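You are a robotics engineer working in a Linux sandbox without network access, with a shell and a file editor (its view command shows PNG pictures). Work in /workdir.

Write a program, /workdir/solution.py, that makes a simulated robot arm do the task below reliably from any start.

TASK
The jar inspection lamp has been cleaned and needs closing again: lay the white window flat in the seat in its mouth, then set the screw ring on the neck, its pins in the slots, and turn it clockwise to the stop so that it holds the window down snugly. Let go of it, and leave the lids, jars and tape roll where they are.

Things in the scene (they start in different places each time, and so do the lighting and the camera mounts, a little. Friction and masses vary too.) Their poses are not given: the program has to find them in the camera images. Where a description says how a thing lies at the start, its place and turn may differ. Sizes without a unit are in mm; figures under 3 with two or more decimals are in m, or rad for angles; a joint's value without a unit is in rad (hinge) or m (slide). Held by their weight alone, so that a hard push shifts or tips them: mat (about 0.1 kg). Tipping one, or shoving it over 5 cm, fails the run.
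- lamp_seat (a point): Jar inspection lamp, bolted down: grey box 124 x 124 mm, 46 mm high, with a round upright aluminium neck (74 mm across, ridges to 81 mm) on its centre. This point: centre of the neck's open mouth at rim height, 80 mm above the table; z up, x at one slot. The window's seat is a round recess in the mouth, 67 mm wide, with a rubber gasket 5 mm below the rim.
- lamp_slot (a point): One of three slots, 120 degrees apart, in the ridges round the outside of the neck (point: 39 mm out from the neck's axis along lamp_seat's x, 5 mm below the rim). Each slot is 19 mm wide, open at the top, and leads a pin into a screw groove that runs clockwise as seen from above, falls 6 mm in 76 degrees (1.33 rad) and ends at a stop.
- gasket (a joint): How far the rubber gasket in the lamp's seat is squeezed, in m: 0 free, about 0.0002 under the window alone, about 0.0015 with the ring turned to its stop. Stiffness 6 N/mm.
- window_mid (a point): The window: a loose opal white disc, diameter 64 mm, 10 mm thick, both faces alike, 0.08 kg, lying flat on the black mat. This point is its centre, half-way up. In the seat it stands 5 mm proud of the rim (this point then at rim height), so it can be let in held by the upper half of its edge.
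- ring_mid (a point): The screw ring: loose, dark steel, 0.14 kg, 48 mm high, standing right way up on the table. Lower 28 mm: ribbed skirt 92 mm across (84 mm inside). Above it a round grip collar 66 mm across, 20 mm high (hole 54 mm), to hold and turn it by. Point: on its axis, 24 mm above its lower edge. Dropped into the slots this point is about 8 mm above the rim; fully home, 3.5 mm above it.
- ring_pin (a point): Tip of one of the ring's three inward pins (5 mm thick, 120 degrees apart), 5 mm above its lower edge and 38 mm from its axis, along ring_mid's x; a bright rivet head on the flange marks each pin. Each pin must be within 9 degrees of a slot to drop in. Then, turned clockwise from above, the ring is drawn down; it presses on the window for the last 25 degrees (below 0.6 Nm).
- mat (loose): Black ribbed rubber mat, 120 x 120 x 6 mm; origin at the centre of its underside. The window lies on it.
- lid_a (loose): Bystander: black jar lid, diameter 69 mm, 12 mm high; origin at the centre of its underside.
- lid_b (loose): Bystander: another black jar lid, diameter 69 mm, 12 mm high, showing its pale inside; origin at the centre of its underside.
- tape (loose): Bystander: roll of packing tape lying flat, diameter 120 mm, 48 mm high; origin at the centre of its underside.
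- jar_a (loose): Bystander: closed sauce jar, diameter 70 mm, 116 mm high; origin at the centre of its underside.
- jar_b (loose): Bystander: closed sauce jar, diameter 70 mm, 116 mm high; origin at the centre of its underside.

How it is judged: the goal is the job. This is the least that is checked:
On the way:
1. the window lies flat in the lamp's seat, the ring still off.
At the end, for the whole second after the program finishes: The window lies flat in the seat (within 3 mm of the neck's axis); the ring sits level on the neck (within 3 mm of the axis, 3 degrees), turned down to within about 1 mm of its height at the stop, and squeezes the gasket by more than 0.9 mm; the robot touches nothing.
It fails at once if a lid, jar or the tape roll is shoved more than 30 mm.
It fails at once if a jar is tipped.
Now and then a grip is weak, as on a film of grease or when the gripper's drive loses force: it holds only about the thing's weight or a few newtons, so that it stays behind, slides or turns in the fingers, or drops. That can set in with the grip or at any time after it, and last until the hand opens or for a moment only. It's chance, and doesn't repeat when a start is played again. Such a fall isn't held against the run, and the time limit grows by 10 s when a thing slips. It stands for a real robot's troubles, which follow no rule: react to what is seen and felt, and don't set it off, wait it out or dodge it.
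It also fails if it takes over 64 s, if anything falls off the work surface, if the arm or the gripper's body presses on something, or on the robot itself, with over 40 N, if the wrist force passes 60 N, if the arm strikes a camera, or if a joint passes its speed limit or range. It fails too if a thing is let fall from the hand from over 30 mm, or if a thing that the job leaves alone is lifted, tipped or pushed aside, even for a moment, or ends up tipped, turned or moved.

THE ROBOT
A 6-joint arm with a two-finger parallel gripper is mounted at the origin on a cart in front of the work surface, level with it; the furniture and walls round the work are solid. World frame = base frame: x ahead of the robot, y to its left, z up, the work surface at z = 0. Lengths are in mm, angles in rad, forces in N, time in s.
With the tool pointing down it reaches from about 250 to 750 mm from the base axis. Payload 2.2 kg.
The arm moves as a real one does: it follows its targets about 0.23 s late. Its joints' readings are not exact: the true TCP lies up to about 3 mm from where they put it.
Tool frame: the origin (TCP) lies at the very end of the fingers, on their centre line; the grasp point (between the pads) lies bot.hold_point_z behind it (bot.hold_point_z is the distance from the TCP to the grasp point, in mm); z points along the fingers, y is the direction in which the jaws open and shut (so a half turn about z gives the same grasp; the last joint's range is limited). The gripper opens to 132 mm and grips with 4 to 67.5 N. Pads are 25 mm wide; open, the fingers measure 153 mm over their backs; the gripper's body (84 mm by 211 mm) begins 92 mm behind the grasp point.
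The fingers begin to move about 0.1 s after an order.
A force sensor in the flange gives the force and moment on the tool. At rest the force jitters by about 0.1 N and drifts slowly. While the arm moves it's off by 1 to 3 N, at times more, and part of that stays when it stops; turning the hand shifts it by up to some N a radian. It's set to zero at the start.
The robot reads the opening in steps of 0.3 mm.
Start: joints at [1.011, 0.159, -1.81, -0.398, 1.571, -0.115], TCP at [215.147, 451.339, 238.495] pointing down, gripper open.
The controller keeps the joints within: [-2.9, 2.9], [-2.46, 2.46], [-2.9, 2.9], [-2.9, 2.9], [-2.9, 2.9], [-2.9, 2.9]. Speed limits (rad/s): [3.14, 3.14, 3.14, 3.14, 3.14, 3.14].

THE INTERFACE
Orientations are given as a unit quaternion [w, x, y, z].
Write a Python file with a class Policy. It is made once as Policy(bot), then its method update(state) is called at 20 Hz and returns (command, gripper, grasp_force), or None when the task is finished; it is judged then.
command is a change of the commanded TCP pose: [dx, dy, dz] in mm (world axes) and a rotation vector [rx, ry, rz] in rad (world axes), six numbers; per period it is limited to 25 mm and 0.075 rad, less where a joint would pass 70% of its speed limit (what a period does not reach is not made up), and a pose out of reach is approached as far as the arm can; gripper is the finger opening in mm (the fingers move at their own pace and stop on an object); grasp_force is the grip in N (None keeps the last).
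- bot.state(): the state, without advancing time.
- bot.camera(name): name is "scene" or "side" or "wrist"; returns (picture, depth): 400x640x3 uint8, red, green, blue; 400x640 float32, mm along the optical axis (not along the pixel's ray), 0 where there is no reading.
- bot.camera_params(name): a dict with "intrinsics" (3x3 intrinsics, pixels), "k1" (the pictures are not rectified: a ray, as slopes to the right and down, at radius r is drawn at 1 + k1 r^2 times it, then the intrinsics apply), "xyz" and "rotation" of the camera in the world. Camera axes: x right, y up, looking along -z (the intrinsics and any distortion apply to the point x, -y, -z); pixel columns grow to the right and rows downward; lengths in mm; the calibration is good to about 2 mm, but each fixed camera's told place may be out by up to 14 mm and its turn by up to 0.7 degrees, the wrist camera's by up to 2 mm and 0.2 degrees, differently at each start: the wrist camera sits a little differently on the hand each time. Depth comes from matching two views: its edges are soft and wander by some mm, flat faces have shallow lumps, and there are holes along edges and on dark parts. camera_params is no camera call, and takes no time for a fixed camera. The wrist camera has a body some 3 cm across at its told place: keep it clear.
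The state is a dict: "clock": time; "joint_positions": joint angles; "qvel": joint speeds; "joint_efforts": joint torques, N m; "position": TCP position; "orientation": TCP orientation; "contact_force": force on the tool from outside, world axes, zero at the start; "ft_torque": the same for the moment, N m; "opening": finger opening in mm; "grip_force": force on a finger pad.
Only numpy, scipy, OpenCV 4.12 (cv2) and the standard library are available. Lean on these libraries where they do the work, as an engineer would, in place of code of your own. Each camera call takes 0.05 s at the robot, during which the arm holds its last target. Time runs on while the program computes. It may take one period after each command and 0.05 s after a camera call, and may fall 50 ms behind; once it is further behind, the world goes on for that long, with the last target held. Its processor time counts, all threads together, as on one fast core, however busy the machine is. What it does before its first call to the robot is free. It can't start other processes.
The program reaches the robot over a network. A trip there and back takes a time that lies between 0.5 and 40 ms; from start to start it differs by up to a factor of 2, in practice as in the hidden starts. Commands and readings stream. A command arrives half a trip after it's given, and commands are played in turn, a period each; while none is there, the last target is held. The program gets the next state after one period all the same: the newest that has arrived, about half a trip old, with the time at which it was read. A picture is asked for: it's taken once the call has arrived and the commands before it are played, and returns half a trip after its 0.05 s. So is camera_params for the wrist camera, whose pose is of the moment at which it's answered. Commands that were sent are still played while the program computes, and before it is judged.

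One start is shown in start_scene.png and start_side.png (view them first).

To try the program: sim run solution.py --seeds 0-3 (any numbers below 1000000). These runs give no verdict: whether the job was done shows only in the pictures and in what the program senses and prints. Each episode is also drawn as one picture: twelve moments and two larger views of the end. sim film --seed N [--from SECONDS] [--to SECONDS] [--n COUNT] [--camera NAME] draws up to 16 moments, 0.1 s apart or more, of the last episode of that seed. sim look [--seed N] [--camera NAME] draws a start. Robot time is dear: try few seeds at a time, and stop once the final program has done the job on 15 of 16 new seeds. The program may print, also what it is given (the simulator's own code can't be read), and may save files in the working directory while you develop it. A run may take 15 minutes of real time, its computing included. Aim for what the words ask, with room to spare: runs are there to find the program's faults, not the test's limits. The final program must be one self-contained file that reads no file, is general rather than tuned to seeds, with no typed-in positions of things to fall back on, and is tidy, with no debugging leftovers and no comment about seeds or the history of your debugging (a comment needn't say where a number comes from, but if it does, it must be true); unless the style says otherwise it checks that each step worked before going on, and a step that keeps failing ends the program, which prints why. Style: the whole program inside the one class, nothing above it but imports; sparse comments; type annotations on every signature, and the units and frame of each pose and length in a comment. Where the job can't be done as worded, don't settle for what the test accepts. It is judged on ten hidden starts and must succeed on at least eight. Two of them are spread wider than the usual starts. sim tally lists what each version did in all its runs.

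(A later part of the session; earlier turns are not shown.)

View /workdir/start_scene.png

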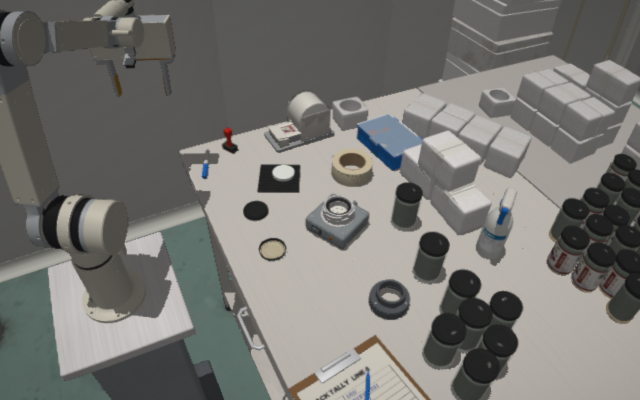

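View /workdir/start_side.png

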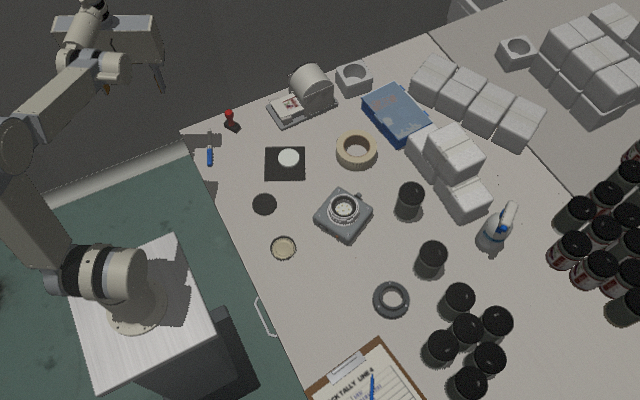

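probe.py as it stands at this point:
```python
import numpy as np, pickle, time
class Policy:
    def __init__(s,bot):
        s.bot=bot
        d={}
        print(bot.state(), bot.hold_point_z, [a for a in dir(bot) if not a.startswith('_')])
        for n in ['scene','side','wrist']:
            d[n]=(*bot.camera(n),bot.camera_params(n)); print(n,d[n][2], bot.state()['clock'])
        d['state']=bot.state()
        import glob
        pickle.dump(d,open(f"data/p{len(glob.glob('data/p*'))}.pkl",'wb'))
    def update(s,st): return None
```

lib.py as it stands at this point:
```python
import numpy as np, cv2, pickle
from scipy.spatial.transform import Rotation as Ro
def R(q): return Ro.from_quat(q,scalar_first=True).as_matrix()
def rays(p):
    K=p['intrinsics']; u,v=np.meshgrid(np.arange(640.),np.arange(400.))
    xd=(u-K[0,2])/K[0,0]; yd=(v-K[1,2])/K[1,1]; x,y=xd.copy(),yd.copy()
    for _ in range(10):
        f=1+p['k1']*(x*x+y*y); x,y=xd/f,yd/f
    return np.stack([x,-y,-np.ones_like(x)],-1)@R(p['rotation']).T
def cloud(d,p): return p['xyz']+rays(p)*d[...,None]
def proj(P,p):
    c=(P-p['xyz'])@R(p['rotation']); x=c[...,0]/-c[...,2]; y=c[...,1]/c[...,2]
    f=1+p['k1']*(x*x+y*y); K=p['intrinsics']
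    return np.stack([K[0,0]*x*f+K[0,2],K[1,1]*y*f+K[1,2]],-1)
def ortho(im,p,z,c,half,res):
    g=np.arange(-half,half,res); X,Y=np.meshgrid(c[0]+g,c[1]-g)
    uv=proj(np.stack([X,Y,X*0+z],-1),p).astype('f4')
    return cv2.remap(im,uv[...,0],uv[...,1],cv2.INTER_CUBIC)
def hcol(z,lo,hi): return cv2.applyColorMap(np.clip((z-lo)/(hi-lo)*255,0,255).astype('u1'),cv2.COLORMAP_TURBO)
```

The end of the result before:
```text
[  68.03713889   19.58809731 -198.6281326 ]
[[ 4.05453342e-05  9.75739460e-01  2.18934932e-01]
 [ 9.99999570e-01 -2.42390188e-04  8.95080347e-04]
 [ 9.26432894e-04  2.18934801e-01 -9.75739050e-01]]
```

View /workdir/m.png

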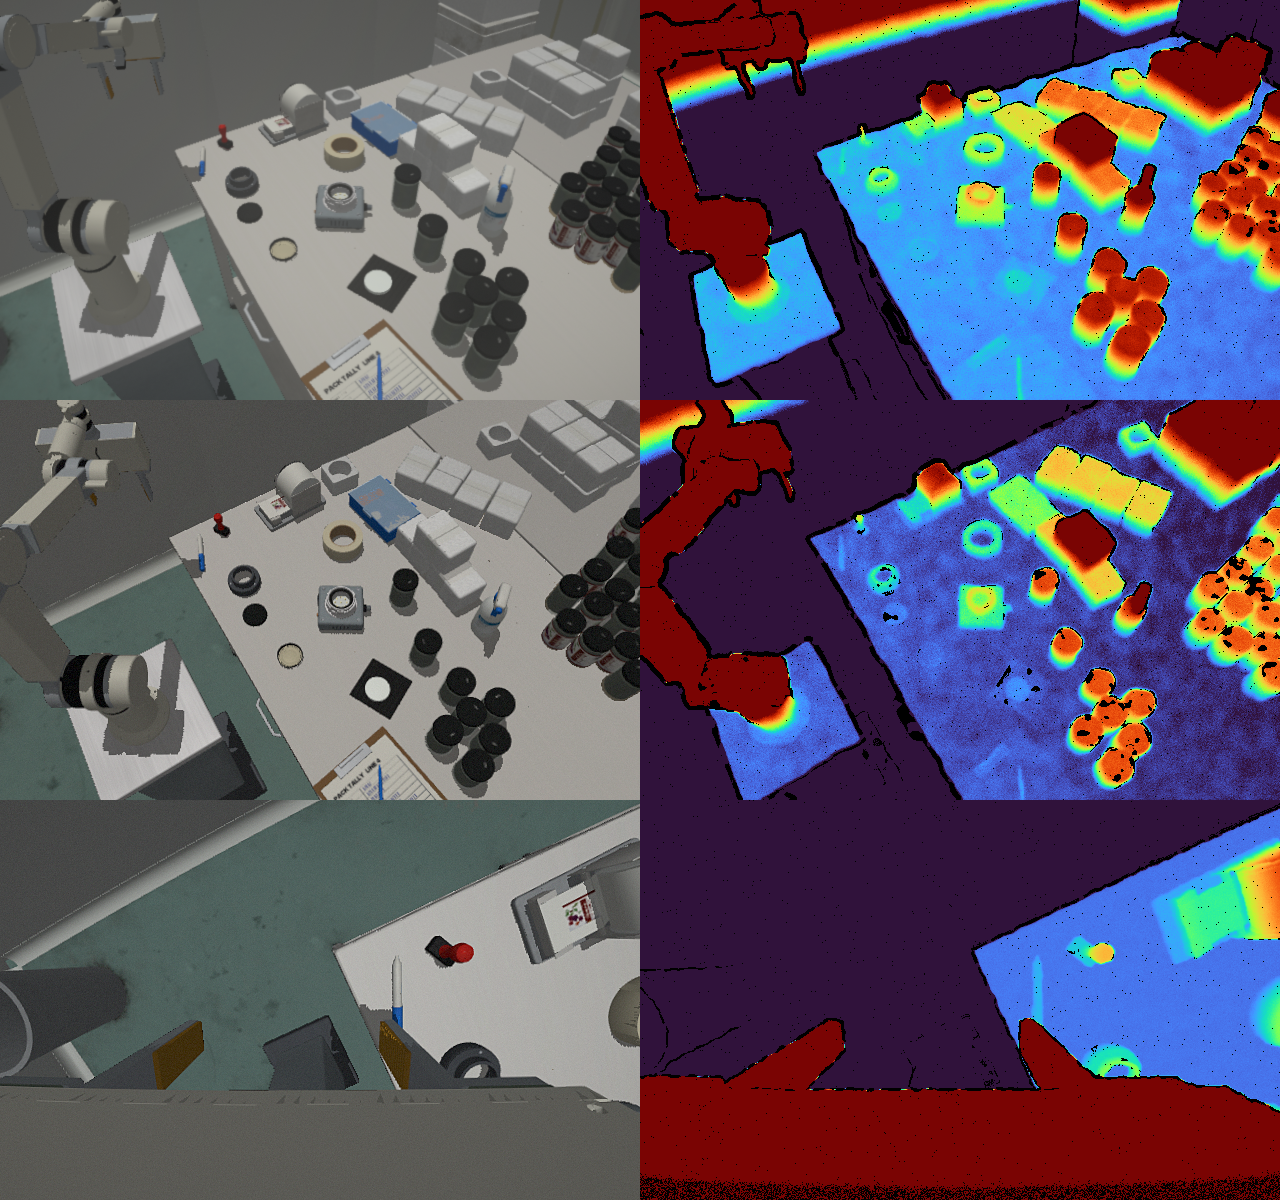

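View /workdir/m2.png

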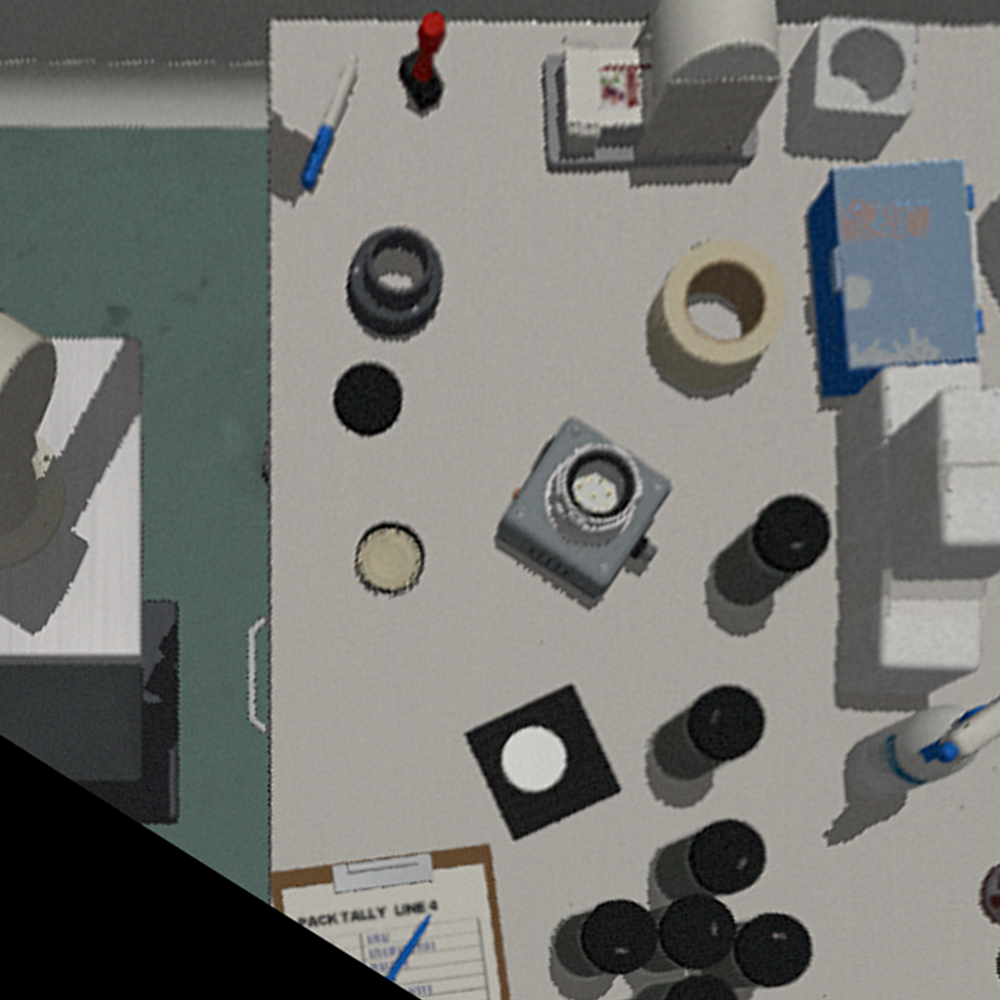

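```bash
cd /workdir; sed -i 's/print(bot.state().*$/pass/; s/; print(n,d.*$//' probe.py; sim run probe.py --seeds 1-11 | tail -3; ls data
cat > probe2.py <<'E'
import numpy as np, pickle, time
from scipy.spatial.transform import Rotation as Ro
class Policy:
    def __init__(s,bot):
        s.bot=bot; s.st=bot.state(); s.p=s.st['position'].copy(); s.R=Ro.from_quat(s.st['orientation'],scalar_first=True)
        s.g=132; s.gen=s.run(); s.d=[]; s.log=[]
    def update(s,st):
        s.st=st; s.log.append((st,s.p.copy()))
        c=next(s.gen,None)
        if c is None:
            pickle.dump((s.d,s.log),open('data/w0.pkl','wb')); return None
        return c,s.g,20
    def move(s,p,yaw,T):
        R1=Ro.from_euler('z',yaw)*Ro.from_euler('x',np.pi); rv=(R1*s.R.inv()).as_rotvec(); dp=np.array(p)-s.p
        n=int(T*20); t=np.linspace(0,1,n+1); w=np.diff(t**3*(10-15*t+6*t*t))
        for k in w:
            s.p=s.p+dp*k
            yield np.r_[dp*k,rv*k]
        s.R=R1
        for i in range(12): yield np.zeros(6)
        print(s.st['clock'],s.st['position']-s.p,s.st['joint_positions'].round(3),s.st['contact_force'].round(1))
        s.d.append((*s.bot.camera('wrist'),s.bot.camera_params('wrist'),s.st))
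    def run(s):
        s.g=90
        yield from s.move([390,205,130],0.3,1.8)
        yield from s.move([390,205,70],0.3,.8)
        yield from s.move([575,-20,160],0,1.8)
        yield from s.move([575,-20,100],0,.8)
        yield from s.move([535,-20,100],0,.8)
        yield from s.move([575,-20,100],1.5,1.6)
        yield from s.move([575,-20,130],0,1.6)
        yield from s.move([530,-265,120],-0.4,1.6)
        yield from s.move([530,-265,40],-0.4,1.)
E
sim run probe2.py --seeds 0
```

```text
seed 11: ran (1.55 s)
  peaks (forces smoothed over 0.04 s; joint_speed as a share of its limit): {'wrist_N': 0.17, 'joint_speed': 0.0}
11 run
p0.pkl
p1.pkl
p10.pkl
p11.pkl
p2.pkl
p3.pkl
p4.pkl
p5.pkl
p6.pkl
p7.pkl
p8.pkl
p9.pkl
seed 0: ran (19.22 s)
  peaks (forces smoothed over 0.04 s; joint_speed as a share of its limit): {'wrist_N': 1.09, 'joint_speed': 0.47}
  printed:
    2.3917 [0.15907175 0.65080439 0.9933478 ] [ 0.355  0.2   -2.213 -0.844  1.571  0.055] [ 5.  -3.1 -0.5]
    3.875 [0.34214157 0.44077338 1.09318959] [ 0.355  0.372 -2.294 -1.097  1.57   0.055] [ 5.  -3.6  0.1]
    6.35 [0.10880239 0.46170881 0.84891988] [-0.133  0.443 -1.707 -0.581  1.57  -0.134] [ 6.  -5.2  0. ]
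    7.8333 [0.38050499 0.41620025 1.15496072] [-0.133  0.545 -1.787 -0.764  1.571 -0.134] [ 6.3 -5.4  0.4]
    9.3167 [0.32032114 0.37948896 0.83274348] [-0.144  0.466 -1.936 -0.833  1.571 -0.143] [ 6.3 -5.8 -0.1]
    11.5917 [0.17225546 0.2867207  1.03578307] [-0.135  0.545 -1.786 -0.761  1.573 -1.56 ] [-2.6  0.2  0.3]
    13.875 [0.17399978 0.71087798 0.50899539] [-0.133  0.491 -1.751 -0.673  1.571 -0.134] [ 6.  -5.5 -0.2]
    16.1583 [0.31337541 0.65071626 0.89931959] [-0.559  0.544 -1.699 -0.674  1.571 -0.159] [ 6.3 -8.  -0.1]
    17.8333 [0.36557803 0.35167813 1.12187946] [-0.559  0.699 -1.769 -0.899  1.571 -0.159] [ 5.9 -8.7 -0.1]
seed 0 drawn, picture: /workdir/pics/film_13_0.png
1 run
```

```bash
cd /workdir; python3 -c "
from lib import *
d,log=pickle.load(open('data/w0.pkl','rb'))
I=[x[0][...,::-1] for x in d]+[d[0][0]*0]
cv2.imwrite('m.png',np.vstack([np.hstack(I[i:i+2]) for i in range(0,10,2)]))
o=[];h=[]
for i,z,c in [(0,28,(390,205)),(1,28,(390,205)),(2,80,(575,-20)),(3,80,(575,-20)),(4,80,(575,-20)),(5,80,(575,-20))]:
    o.append(ortho(d[i][0],d[i][2],z,c,75,.25)[...,::-1])
cv2.imwrite('m2.png',np.vstack([np.hstack(o[:3]),np.hstack(o[3:])]))
for i,lo,hi in [(1,-5,90),(3,40,125),(4,40,125),(8,-5,60)]:
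    P=cloud(d[i][1],d[i][2]);c=hcol(P[...,2],lo,hi);c[d[i][1]==0]=0;h.append(c)
cv2.imwrite('m3.png',np.vstack([np.hstack(h[:2]),np.hstack(h[2:])]))
for x in d:
    s=x[3];Rt=R(s['orientation']);print(Rt.T@(x[2]['xyz']-s['position']))
for s,p in log[:60]: print(round(s['clock'],3),(s['position']).round(2),p.round(2),s['contact_force'].round(1),s['opening'])
"
```

View /workdir/m.png

View /workdir/m2.png

View /workdir/m3.png

```text
[  68.06111218   19.67180821 -198.57963913]
[  68.02647211   19.58439309 -198.55073246]
[  68.07825839   19.65453103 -198.62792854]
[  68.0171489    19.61230251 -198.50569472]
[  68.01258186   19.58494318 -198.64202908]
[  68.19600114   19.62126656 -198.53701707]
[  68.01715228   19.6274152  -198.78873288]
[  68.05189133   19.69110956 -198.60830049]
[  68.01781355   19.59921847 -198.51671701]
0.0 [214.91 450.94 237.64] [214.91 450.94 237.64] [0. 0. 0.] 132.31699999999998
0.042 [214.89 450.94 237.63] [214.94 450.89 237.61] [ 0.2 -0.2  0. ] 132.31699999999998
0.092 [214.88 450.92 237.6 ] [215.18 450.55 237.47] [-0.1 -0.1  0.2] 132.31699999999998
0.142 [214.89 450.95 237.63] [215.8  449.69 237.09] [0.2 0.1 0. ] 129.247
0.192 [214.91 450.93 237.63] [216.93 448.1  236.39] [0.1 0.  0. ] 118.809
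0.242 [214.9  450.93 237.61] [218.68 445.65 235.32] [-0. -0.  0.] 106.222
0.292 [214.89 450.93 237.62] [221.12 442.21 233.82] [ 0.2 -0.3 -0.1] 95.78399999999999
0.342 [215.26 450.8  237.63] [224.32 437.72 231.85] [-0.8  0.2 -0.1] 92.1
0.392 [216.74 450.43 237.72] [228.29 432.15 229.41] [-0.9  0.8  0.7] 90.565
0.442 [218.56 448.6  237.03] [233.03 425.48 226.49] [-0.5  0.6  0.8] 90.258
0.492 [220.73 445.22 235.42] [238.54 417.75 223.11] [-0.3  1.2  0.5] 89.951
0.542 [223.5  440.77 233.35] [244.76 409.   219.28] [-0.8  0.8 -0.9] 89.951
0.592 [227.05 435.48 231.02] [251.66 399.32 215.05] [-1.4  1.1 -0.6] 89.951
0.642 [231.43 429.34 228.41] [259.15 388.8  210.44] [-0.4  1.8  0.6] 89.951
0.692 [236.51 422.42 225.47] [267.16 377.54 205.51] [-0.9  1.1  0.2] 89.951
0.742 [242.27 414.68 222.13] [275.6  365.69 200.33] [-1.4 -0.   0.1] 89.951
0.792 [248.66 406.08 218.37] [284.36 353.38 194.94] [-0.   1.  -0.5] 89.951
0.842 [255.65 396.59 214.19] [293.35 340.75 189.41] [ 0.7 -0.4  0.2] 89.951
0.892 [263.15 386.34 209.64] [302.45 327.97 183.82] [ 0.7 -0.6 -1. ] 89.951
0.942 [271.1  375.45 204.84] [311.55 315.19 178.22] [ 0.8 -1.2 -0.7] 89.951
0.992 [279.47 364.   199.79] [320.54 302.56 172.7 ] [ 1.7  0.3 -0.4] 89.951
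1.042 [288.07 352.15 194.57] [329.31 290.25 167.31] [2.4 0.3 0.8] 89.951
1.092 [296.84 340.   189.22] [337.75 278.39 162.12] [ 2.3 -0.4 -0.3] 89.951
1.142 [305.67 327.73 184.39] [345.76 267.14 157.2 ] [ 3.1 -0.2 -0.2] 89.951
1.192 [314.62 315.56 180.29] [353.25 256.62 152.59] [ 3.3 -1.5 -0.2] 89.951
1.242 [323.51 303.69 176.28] [360.15 246.93 148.35] [ 2.4 -0.6  0.2] 89.951
1.292 [332.05 291.97 171.73] [366.37 238.19 144.53] [ 2.5 -2.3  0.2] 89.951
1.342 [340.11 280.6  166.93] [371.88 230.46 141.14] [ 3.4 -1.4 -1.5] 89.951
1.392 [347.62 269.73 162.17] [376.62 223.79 138.22] [ 4.1 -1.3 -0.5] 89.951
1.442 [354.66 259.55 157.73] [380.59 218.22 135.78] [ 4.6 -3.7 -0.3] 89.951
1.492 [361.13 250.19 153.68] [383.79 213.73 133.82] [ 5.  -2.1  0.1] 89.951
1.542 [366.96 241.69 150.  ] [386.23 210.29 132.32] [ 4.5 -2.1 -0.3] 89.951
1.592 [372.09 234.15 146.76] [387.98 207.84 131.24] [ 4.6 -2.3  0.4] 89.951
1.642 [376.53 227.59 143.94] [389.11 206.25 130.55] [ 5.6 -3.3  1.3] 89.951
1.692 [380.27 222.07 141.56] [389.72 205.39 130.17] [ 5.  -3.7 -0.5] 89.951
1.742 [383.3  217.52 139.36] [389.96 205.05 130.02] [ 5.5 -3.2  0.3] 89.951
1.792 [385.55 213.91 137.28] [390. 205. 130.] [ 4.6 -3.1 -0.3] 89.951
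1.842 [387.11 211.21 135.49] [390. 205. 130.] [ 5.2 -3.5 -0.2] 89.951
1.892 [388.2  209.27 134.13] [390. 205. 130.] [ 5.8 -3.3  0. ] 89.951
1.942 [388.93 207.98 133.13] [390. 205. 130.] [ 5.7 -3.3 -0.3] 89.951
1.992 [389.4  207.13 132.45] [390. 205. 130.] [ 5.3 -2.9 -0.1] 89.951
2.042 [389.73 206.62 132.02] [390. 205. 130.] [ 5.2 -3.1 -0.2] 89.951
2.092 [389.9  206.28 131.7 ] [390. 205. 130.] [ 5.1 -3.3 -0.3] 89.951
2.142 [390.02 206.08 131.49] [390. 205. 130.] [ 5.  -2.9 -0.1] 89.951
2.192 [390.08 205.93 131.33] [390. 205. 130.] [ 4.8 -3.1 -0.4] 89.951
2.242 [390.13 205.85 131.23] [390. 205. 130.] [ 4.8 -3.1 -0. ] 89.951
2.292 [390.15 205.77 131.12] [390. 205. 130.] [ 4.7 -2.7 -0.2] 89.951
2.342 [390.17 205.71 131.07] [390. 205. 130.] [ 5.  -2.9 -0.1] 89.951
2.392 [390.16 205.65 130.99] [390. 205. 130.] [ 5.  -3.1 -0.5] 89.951
2.525 [390.2  205.57 130.94] [390.   205.   129.87] [ 4.8 -3.2 -0.2] 89.951
2.575 [390.17 205.54 130.9 ] [390.   205.   129.04] [ 5.  -3.2 -0.2] 89.951
2.625 [390.2  205.55 130.88] [390.   205.   127.07] [ 5.  -3.3 -0.2] 89.951
2.675 [390.25 205.54 130.77] [390.   205.   123.79] [ 5.  -3.  -0.1] 89.951
2.725 [390.41 205.49 130.42] [390.  205.  119.2] [ 5.  -3.1 -0.4] 89.951
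2.775 [390.57 205.54 129.52] [390.   205.   113.49] [ 5.2 -3.2 -0.1] 89.951
2.825 [390.71 205.59 127.81] [390.   205.   106.96] [ 4.9 -3.2  0.9] 89.951
2.875 [390.78 205.63 125.05] [390. 205. 100.] [ 5.3 -3.8  0.6] 89.951
2.925 [390.82 205.65 121.24] [390.   205.    93.04] [ 6.  -3.6  0.5] 89.951
2.975 [390.83 205.64 116.53] [390.   205.    86.51] [ 5.3 -3.6  0.7] 89.951
3.025 [390.81 205.63 111.1 ] [390.  205.   80.8] [ 5.2 -4.2  1.4] 89.951
```

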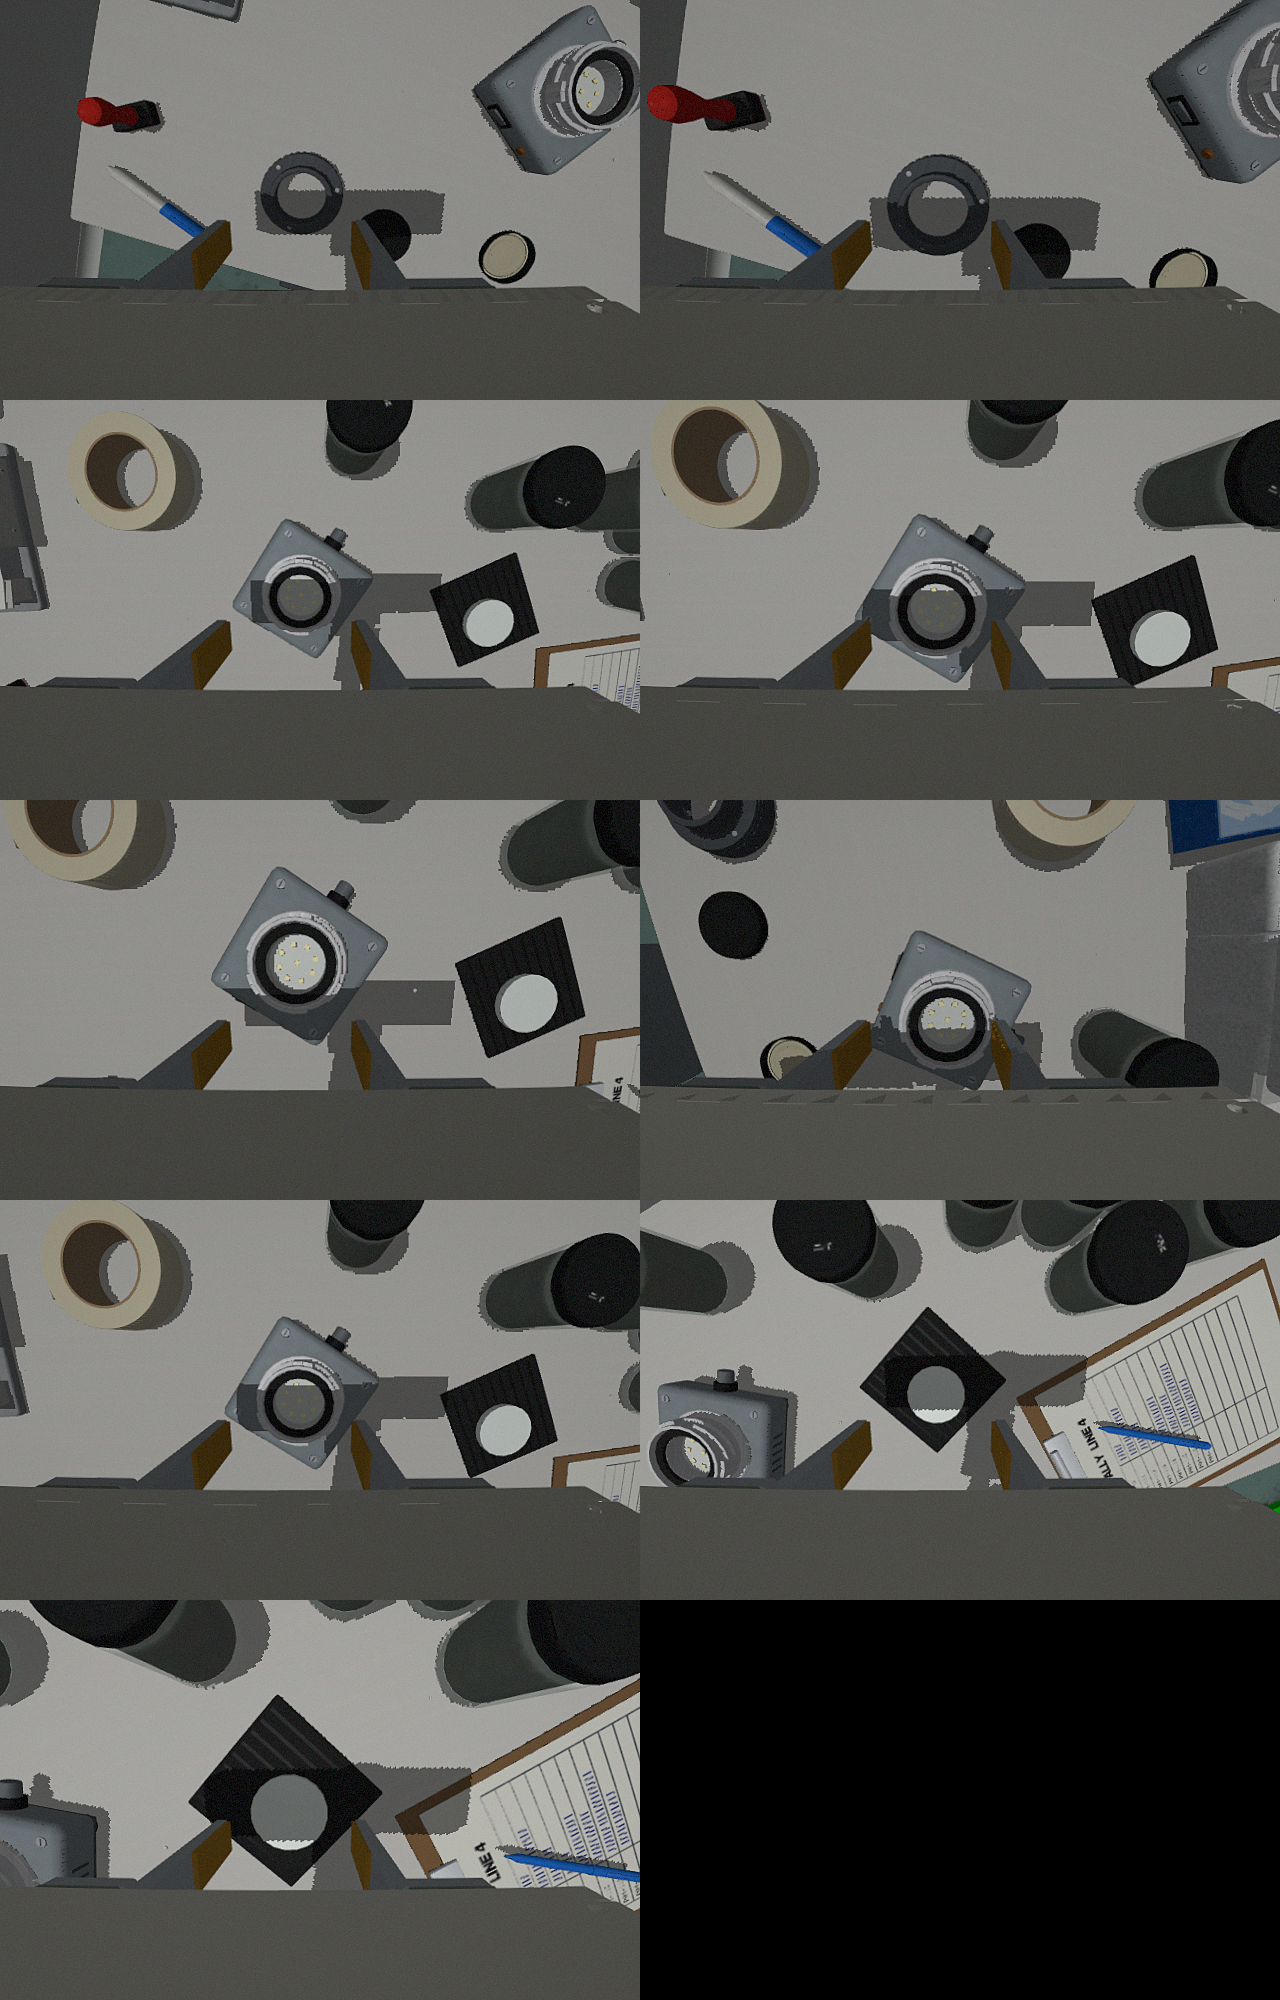

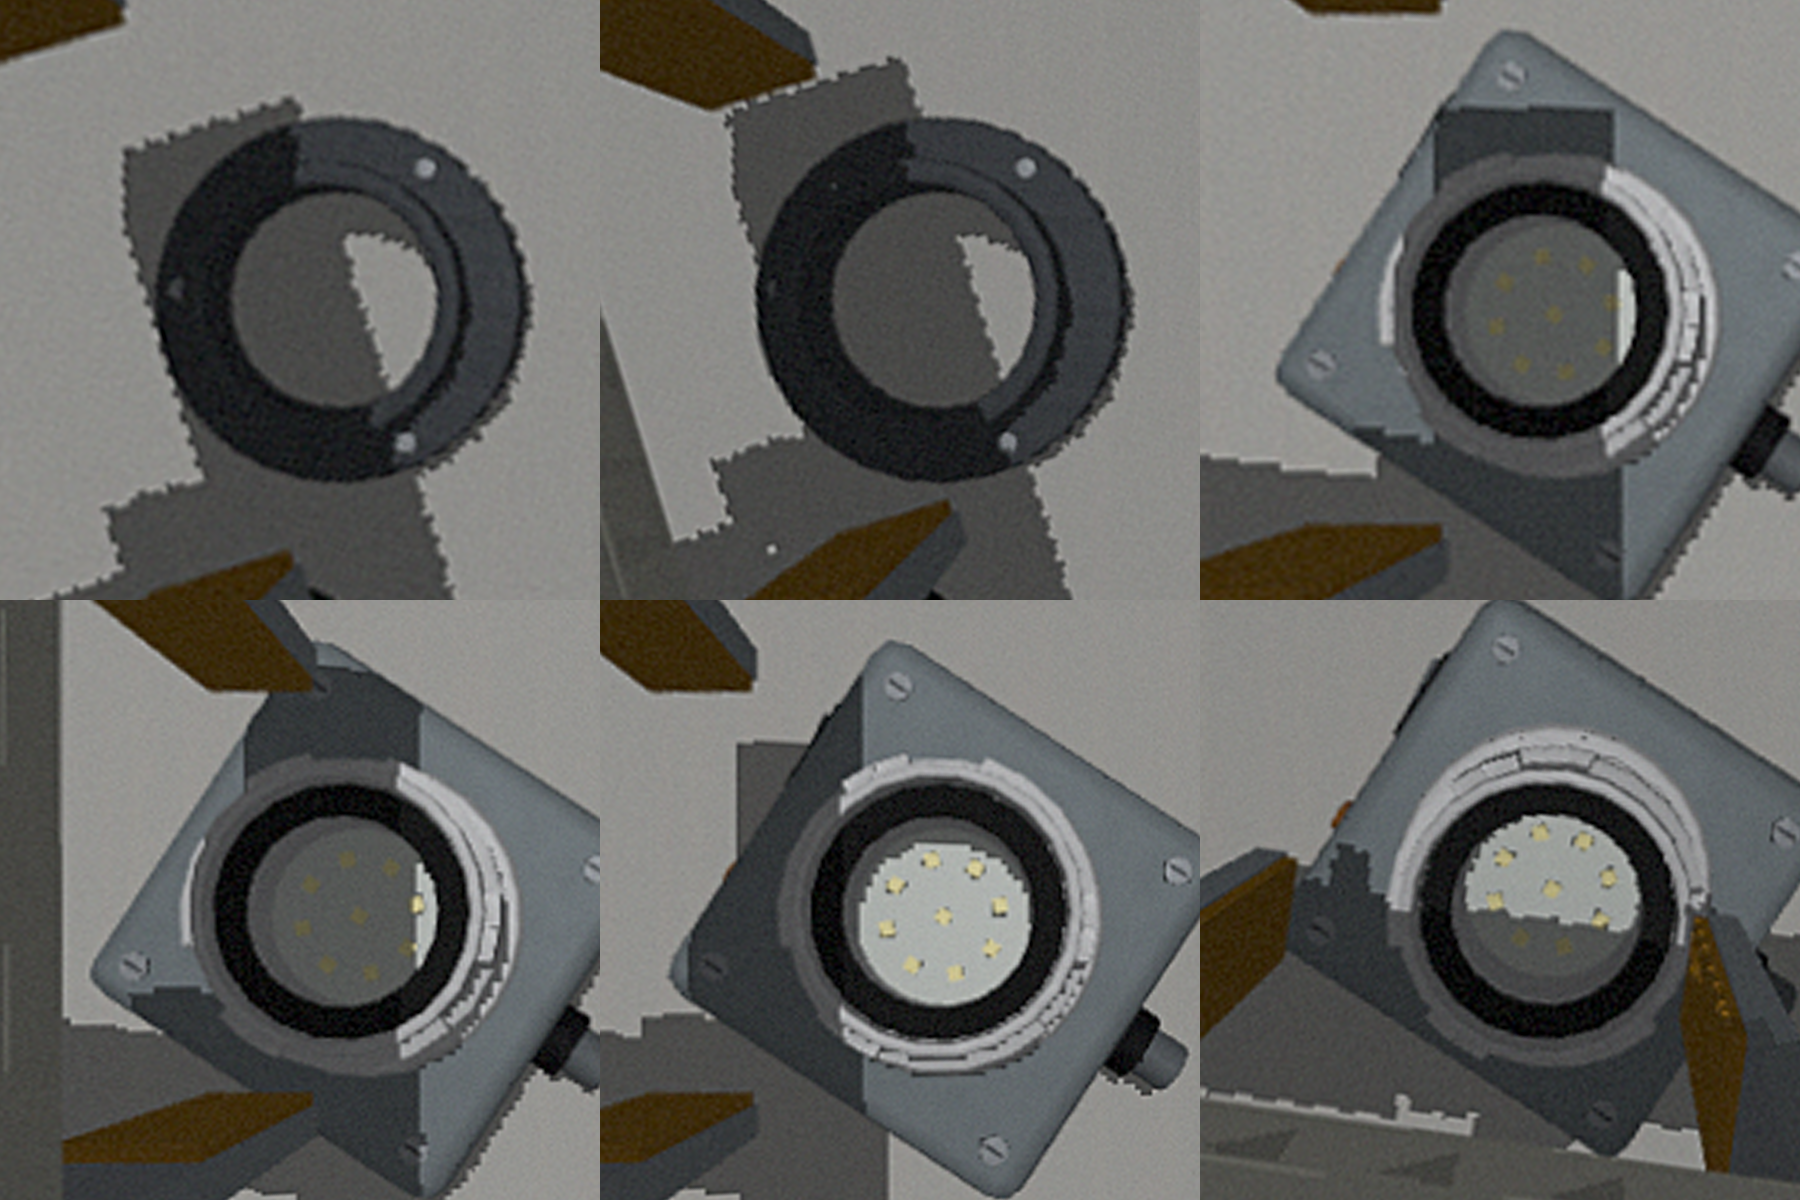

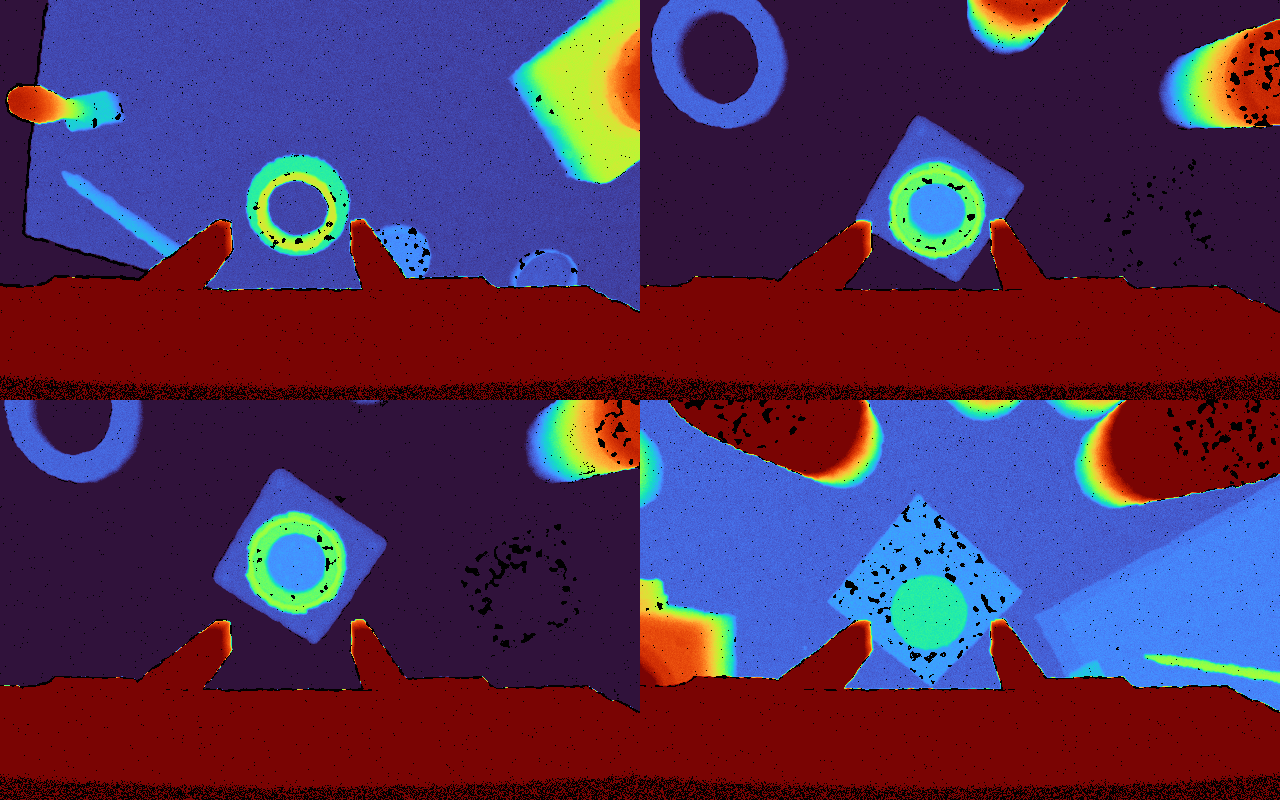

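```bash
cd /workdir; cat > t.py <<'E'
from lib import *
d,log=pickle.load(open('data/w0.pkl','rb'))
o=[]
for i in [2,3,4,5,6]:
    im,de,p,s=d[i];P=cloud(de,p);Z=P[...,2].astype('f4');Z[de==0]=0
    c=np.array([585.5,-23.]) if i!=5 else np.array([587,-22.5])
    a,r=np.meshgrid(np.radians(np.arange(0,360,.4)),np.arange(20,55,.2))
    uv=proj(np.stack([c[0]+r*np.cos(a),c[1]+r*np.sin(a),a*0+77],-1),p).astype('f4')
    o.append(np.hstack([cv2.remap(im,uv[...,0],uv[...,1],2)[...,::-1],hcol(cv2.remap(Z,uv[...,0],uv[...,1],1),40,90)]))
    rr=np.hypot(*(P[...,:2]-c).transpose(2,0,1))
    print(i,[np.median(Z[(rr>a)&(rr<b)&(de>0)&(Z<90)]).round(2) for a,b in [(0,15),(27,31),(34.5,36.5),(48,58),(95,120)]])
cv2.imwrite('m.png',np.vstack(o))
for i,c in [(0,(385.5,202)),(1,(385.5,202)),(7,(530,-265)),(8,(530,-265))]:
    im,de,p,s=d[i];P=cloud(de,p);Z=P[...,2]
    rr=np.hypot(*(P[...,:2]-c).transpose(2,0,1))
    print(i,[np.median(Z[(rr>a)&(rr<b)&(de>0)&(Z<90)]).round(2) for a,b in [(0,15),(28,32),(36,43),(48,58),(95,120)]])
# fingers in tool frame
im,de,p,s=d[2];P=(cloud(de,p)-s['position'])@R(s['orientation'])
m=(de>0)&(P[...,2]<10)&(P[...,2]>-130)
Q=P[m];img=np.zeros((600,1500,3),'u1')
for q in Q:
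    u,v=int(450+q[1]*4),int(540+q[2]*4)
    if 0<=u<900 and 0<=v<600: img[v,u]=255
    u=int(1200+q[0]*4)
    if 900<=u<1500 and 0<=v<600: img[v,u]=255
img[540]=(0,0,255);img[:,450]=img[:,1200]=(0,0,255)
cv2.imwrite('m2.png',img)
cv2.imwrite('m3.png',cv2.resize(im[200:300,170:420,::-1],None,fx=6,fy=6,interpolation=2)*2)
E
python3 t.py
```

View /workdir/m.png

View /workdir/m2.png

```text
2 [np.float32(56.24), np.float32(77.04), np.float32(80.59), np.float32(48.14), np.float32(2.27)]
3 [np.float32(56.16), np.float32(77.01), np.float32(80.8), np.float32(48.06), np.float32(2.23)]
4 [np.float32(56.15), np.float32(76.91), np.float32(80.66), np.float32(47.98), np.float32(2.09)]
5 [np.float32(56.17), np.float32(77.08), np.float32(80.83), np.float32(48.1), np.float32(2.15)]
6 [np.float32(56.35), np.float32(77.17), np.float32(80.96), np.float32(48.28), np.float32(2.4)]
0 [np.float64(1.98), np.float64(27.98), np.float64(30.35), np.float64(2.74), np.float64(1.81)]
1 [np.float64(2.1), np.float64(27.88), np.float64(30.73), np.float64(6.96), np.float64(1.92)]
7 [np.float64(18.28), np.float64(17.17), np.float64(8.65), np.float64(7.92), np.float64(2.46)]
8 [np.float64(18.25), np.float64(17.64), np.float64(8.73), np.float64(8.31), np.float64(2.4)]
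```

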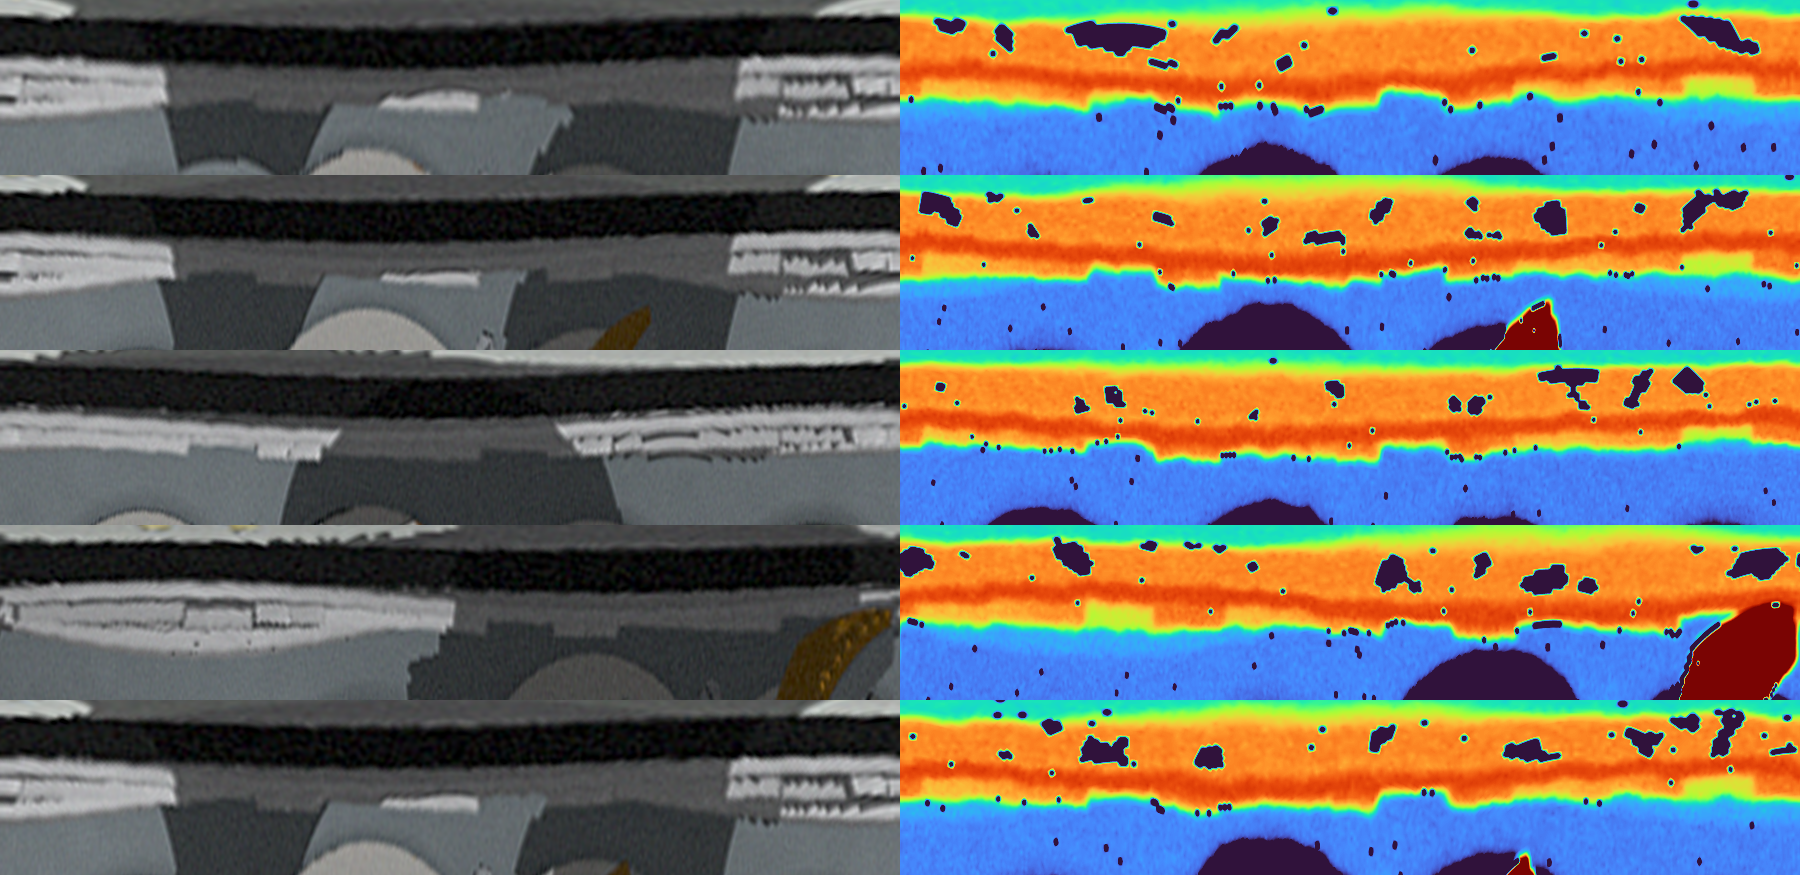

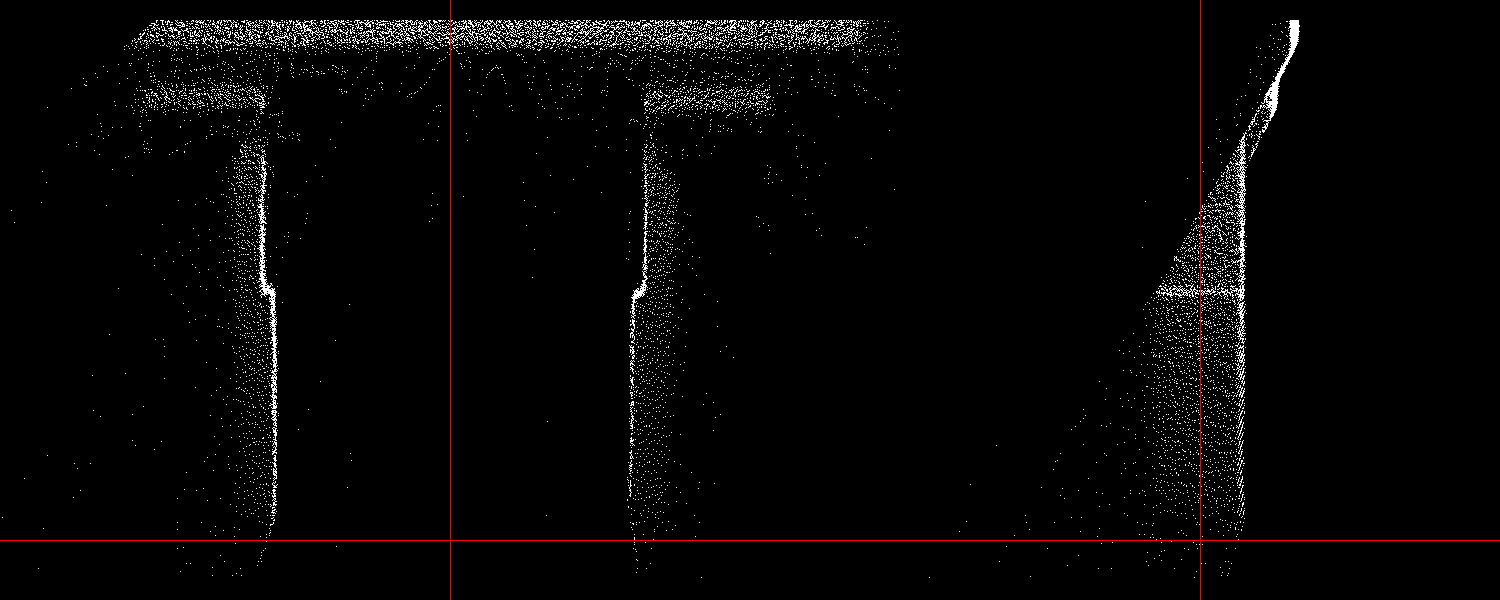

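```bash
cd /workdir; python3 - <<'E'
s=open('probe2.py').read()
s=s[:s.index('        s.g=90')]+"        yield from s.move([470,0,370],0,1.8)\n"
s=s.replace("'data/w0.pkl'","f\"data/s{len(__import__('glob').glob('data/s*'))}.pkl\"")
open('probe3.py','w').write(s)
E
for s in 1 2 3 4 5 6; do sim run probe3.py --seeds $s | grep -v drawn; done
python3 -c "
from lib import *
o=[]
for i in range(6):
    im,de,p,s=pickle.load(open(f'data/s{i}.pkl','rb'))[0][0];P=cloud(de,p);h=hcol(P[...,2],-10,100);h[de==0]=0
    o.append(np.hstack([im[...,::-1],h])[:300])
cv2.imwrite('m.png',np.vstack(o))"
```

View /workdir/m.png

```text
seed 1: ran (3.79 s)
  peaks (forces smoothed over 0.04 s; joint_speed as a share of its limit): {'wrist_N': 1.15, 'joint_speed': 0.37}
  printed:
    2.3917 [-7.40055054 13.87025939 -2.99943774] [-0.094 -0.006 -1.543  0.032  1.571 -0.095] [-5.8 -0.  -0.1]
1 run
seed 2: ran (3.8 s)
  peaks (forces smoothed over 0.04 s; joint_speed as a share of its limit): {'wrist_N': 1.15, 'joint_speed': 0.37}
  printed:
    2.3917 [-7.41070281 13.86365874 -3.0133578 ] [-0.094 -0.006 -1.543  0.032  1.571 -0.095] [-2.1 -0.9  0. ]
1 run
seed 3: ran (3.79 s)
  peaks (forces smoothed over 0.04 s; joint_speed as a share of its limit): {'wrist_N': 1.14, 'joint_speed': 0.37}
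  printed:
    2.3917 [-7.38134111 13.87014668 -3.01873867] [-0.094 -0.006 -1.543  0.032  1.571 -0.095] [-0.2 -1.4 -0.2]
1 run
seed 4: ran (3.78 s)
  peaks (forces smoothed over 0.04 s; joint_speed as a share of its limit): {'wrist_N': 1.15, 'joint_speed': 0.37}
  printed:
    2.3917 [-7.39278541 13.87652441 -3.01399401] [-0.094 -0.006 -1.543  0.032  1.571 -0.095] [-0.2  4.7  0. ]
1 run
seed 5: ran (3.8 s)
  peaks (forces smoothed over 0.04 s; joint_speed as a share of its limit): {'wrist_N': 1.15, 'joint_speed': 0.37}
  printed:
    2.3917 [-7.40342396 13.85997918 -3.03020687] [-0.094 -0.006 -1.543  0.032  1.571 -0.095] [ 2.8 -0.8  0.1]
1 run
seed 6: ran (3.79 s)
  peaks (forces smoothed over 0.04 s; joint_speed as a share of its limit): {'wrist_N': 1.14, 'joint_speed': 0.37}
  printed:
    2.3917 [-7.41156345 13.86785157 -3.02929205] [-0.094 -0.006 -1.543  0.032  1.571 -0.095] [ 2.3 -3.6 -0. ]
1 run
```

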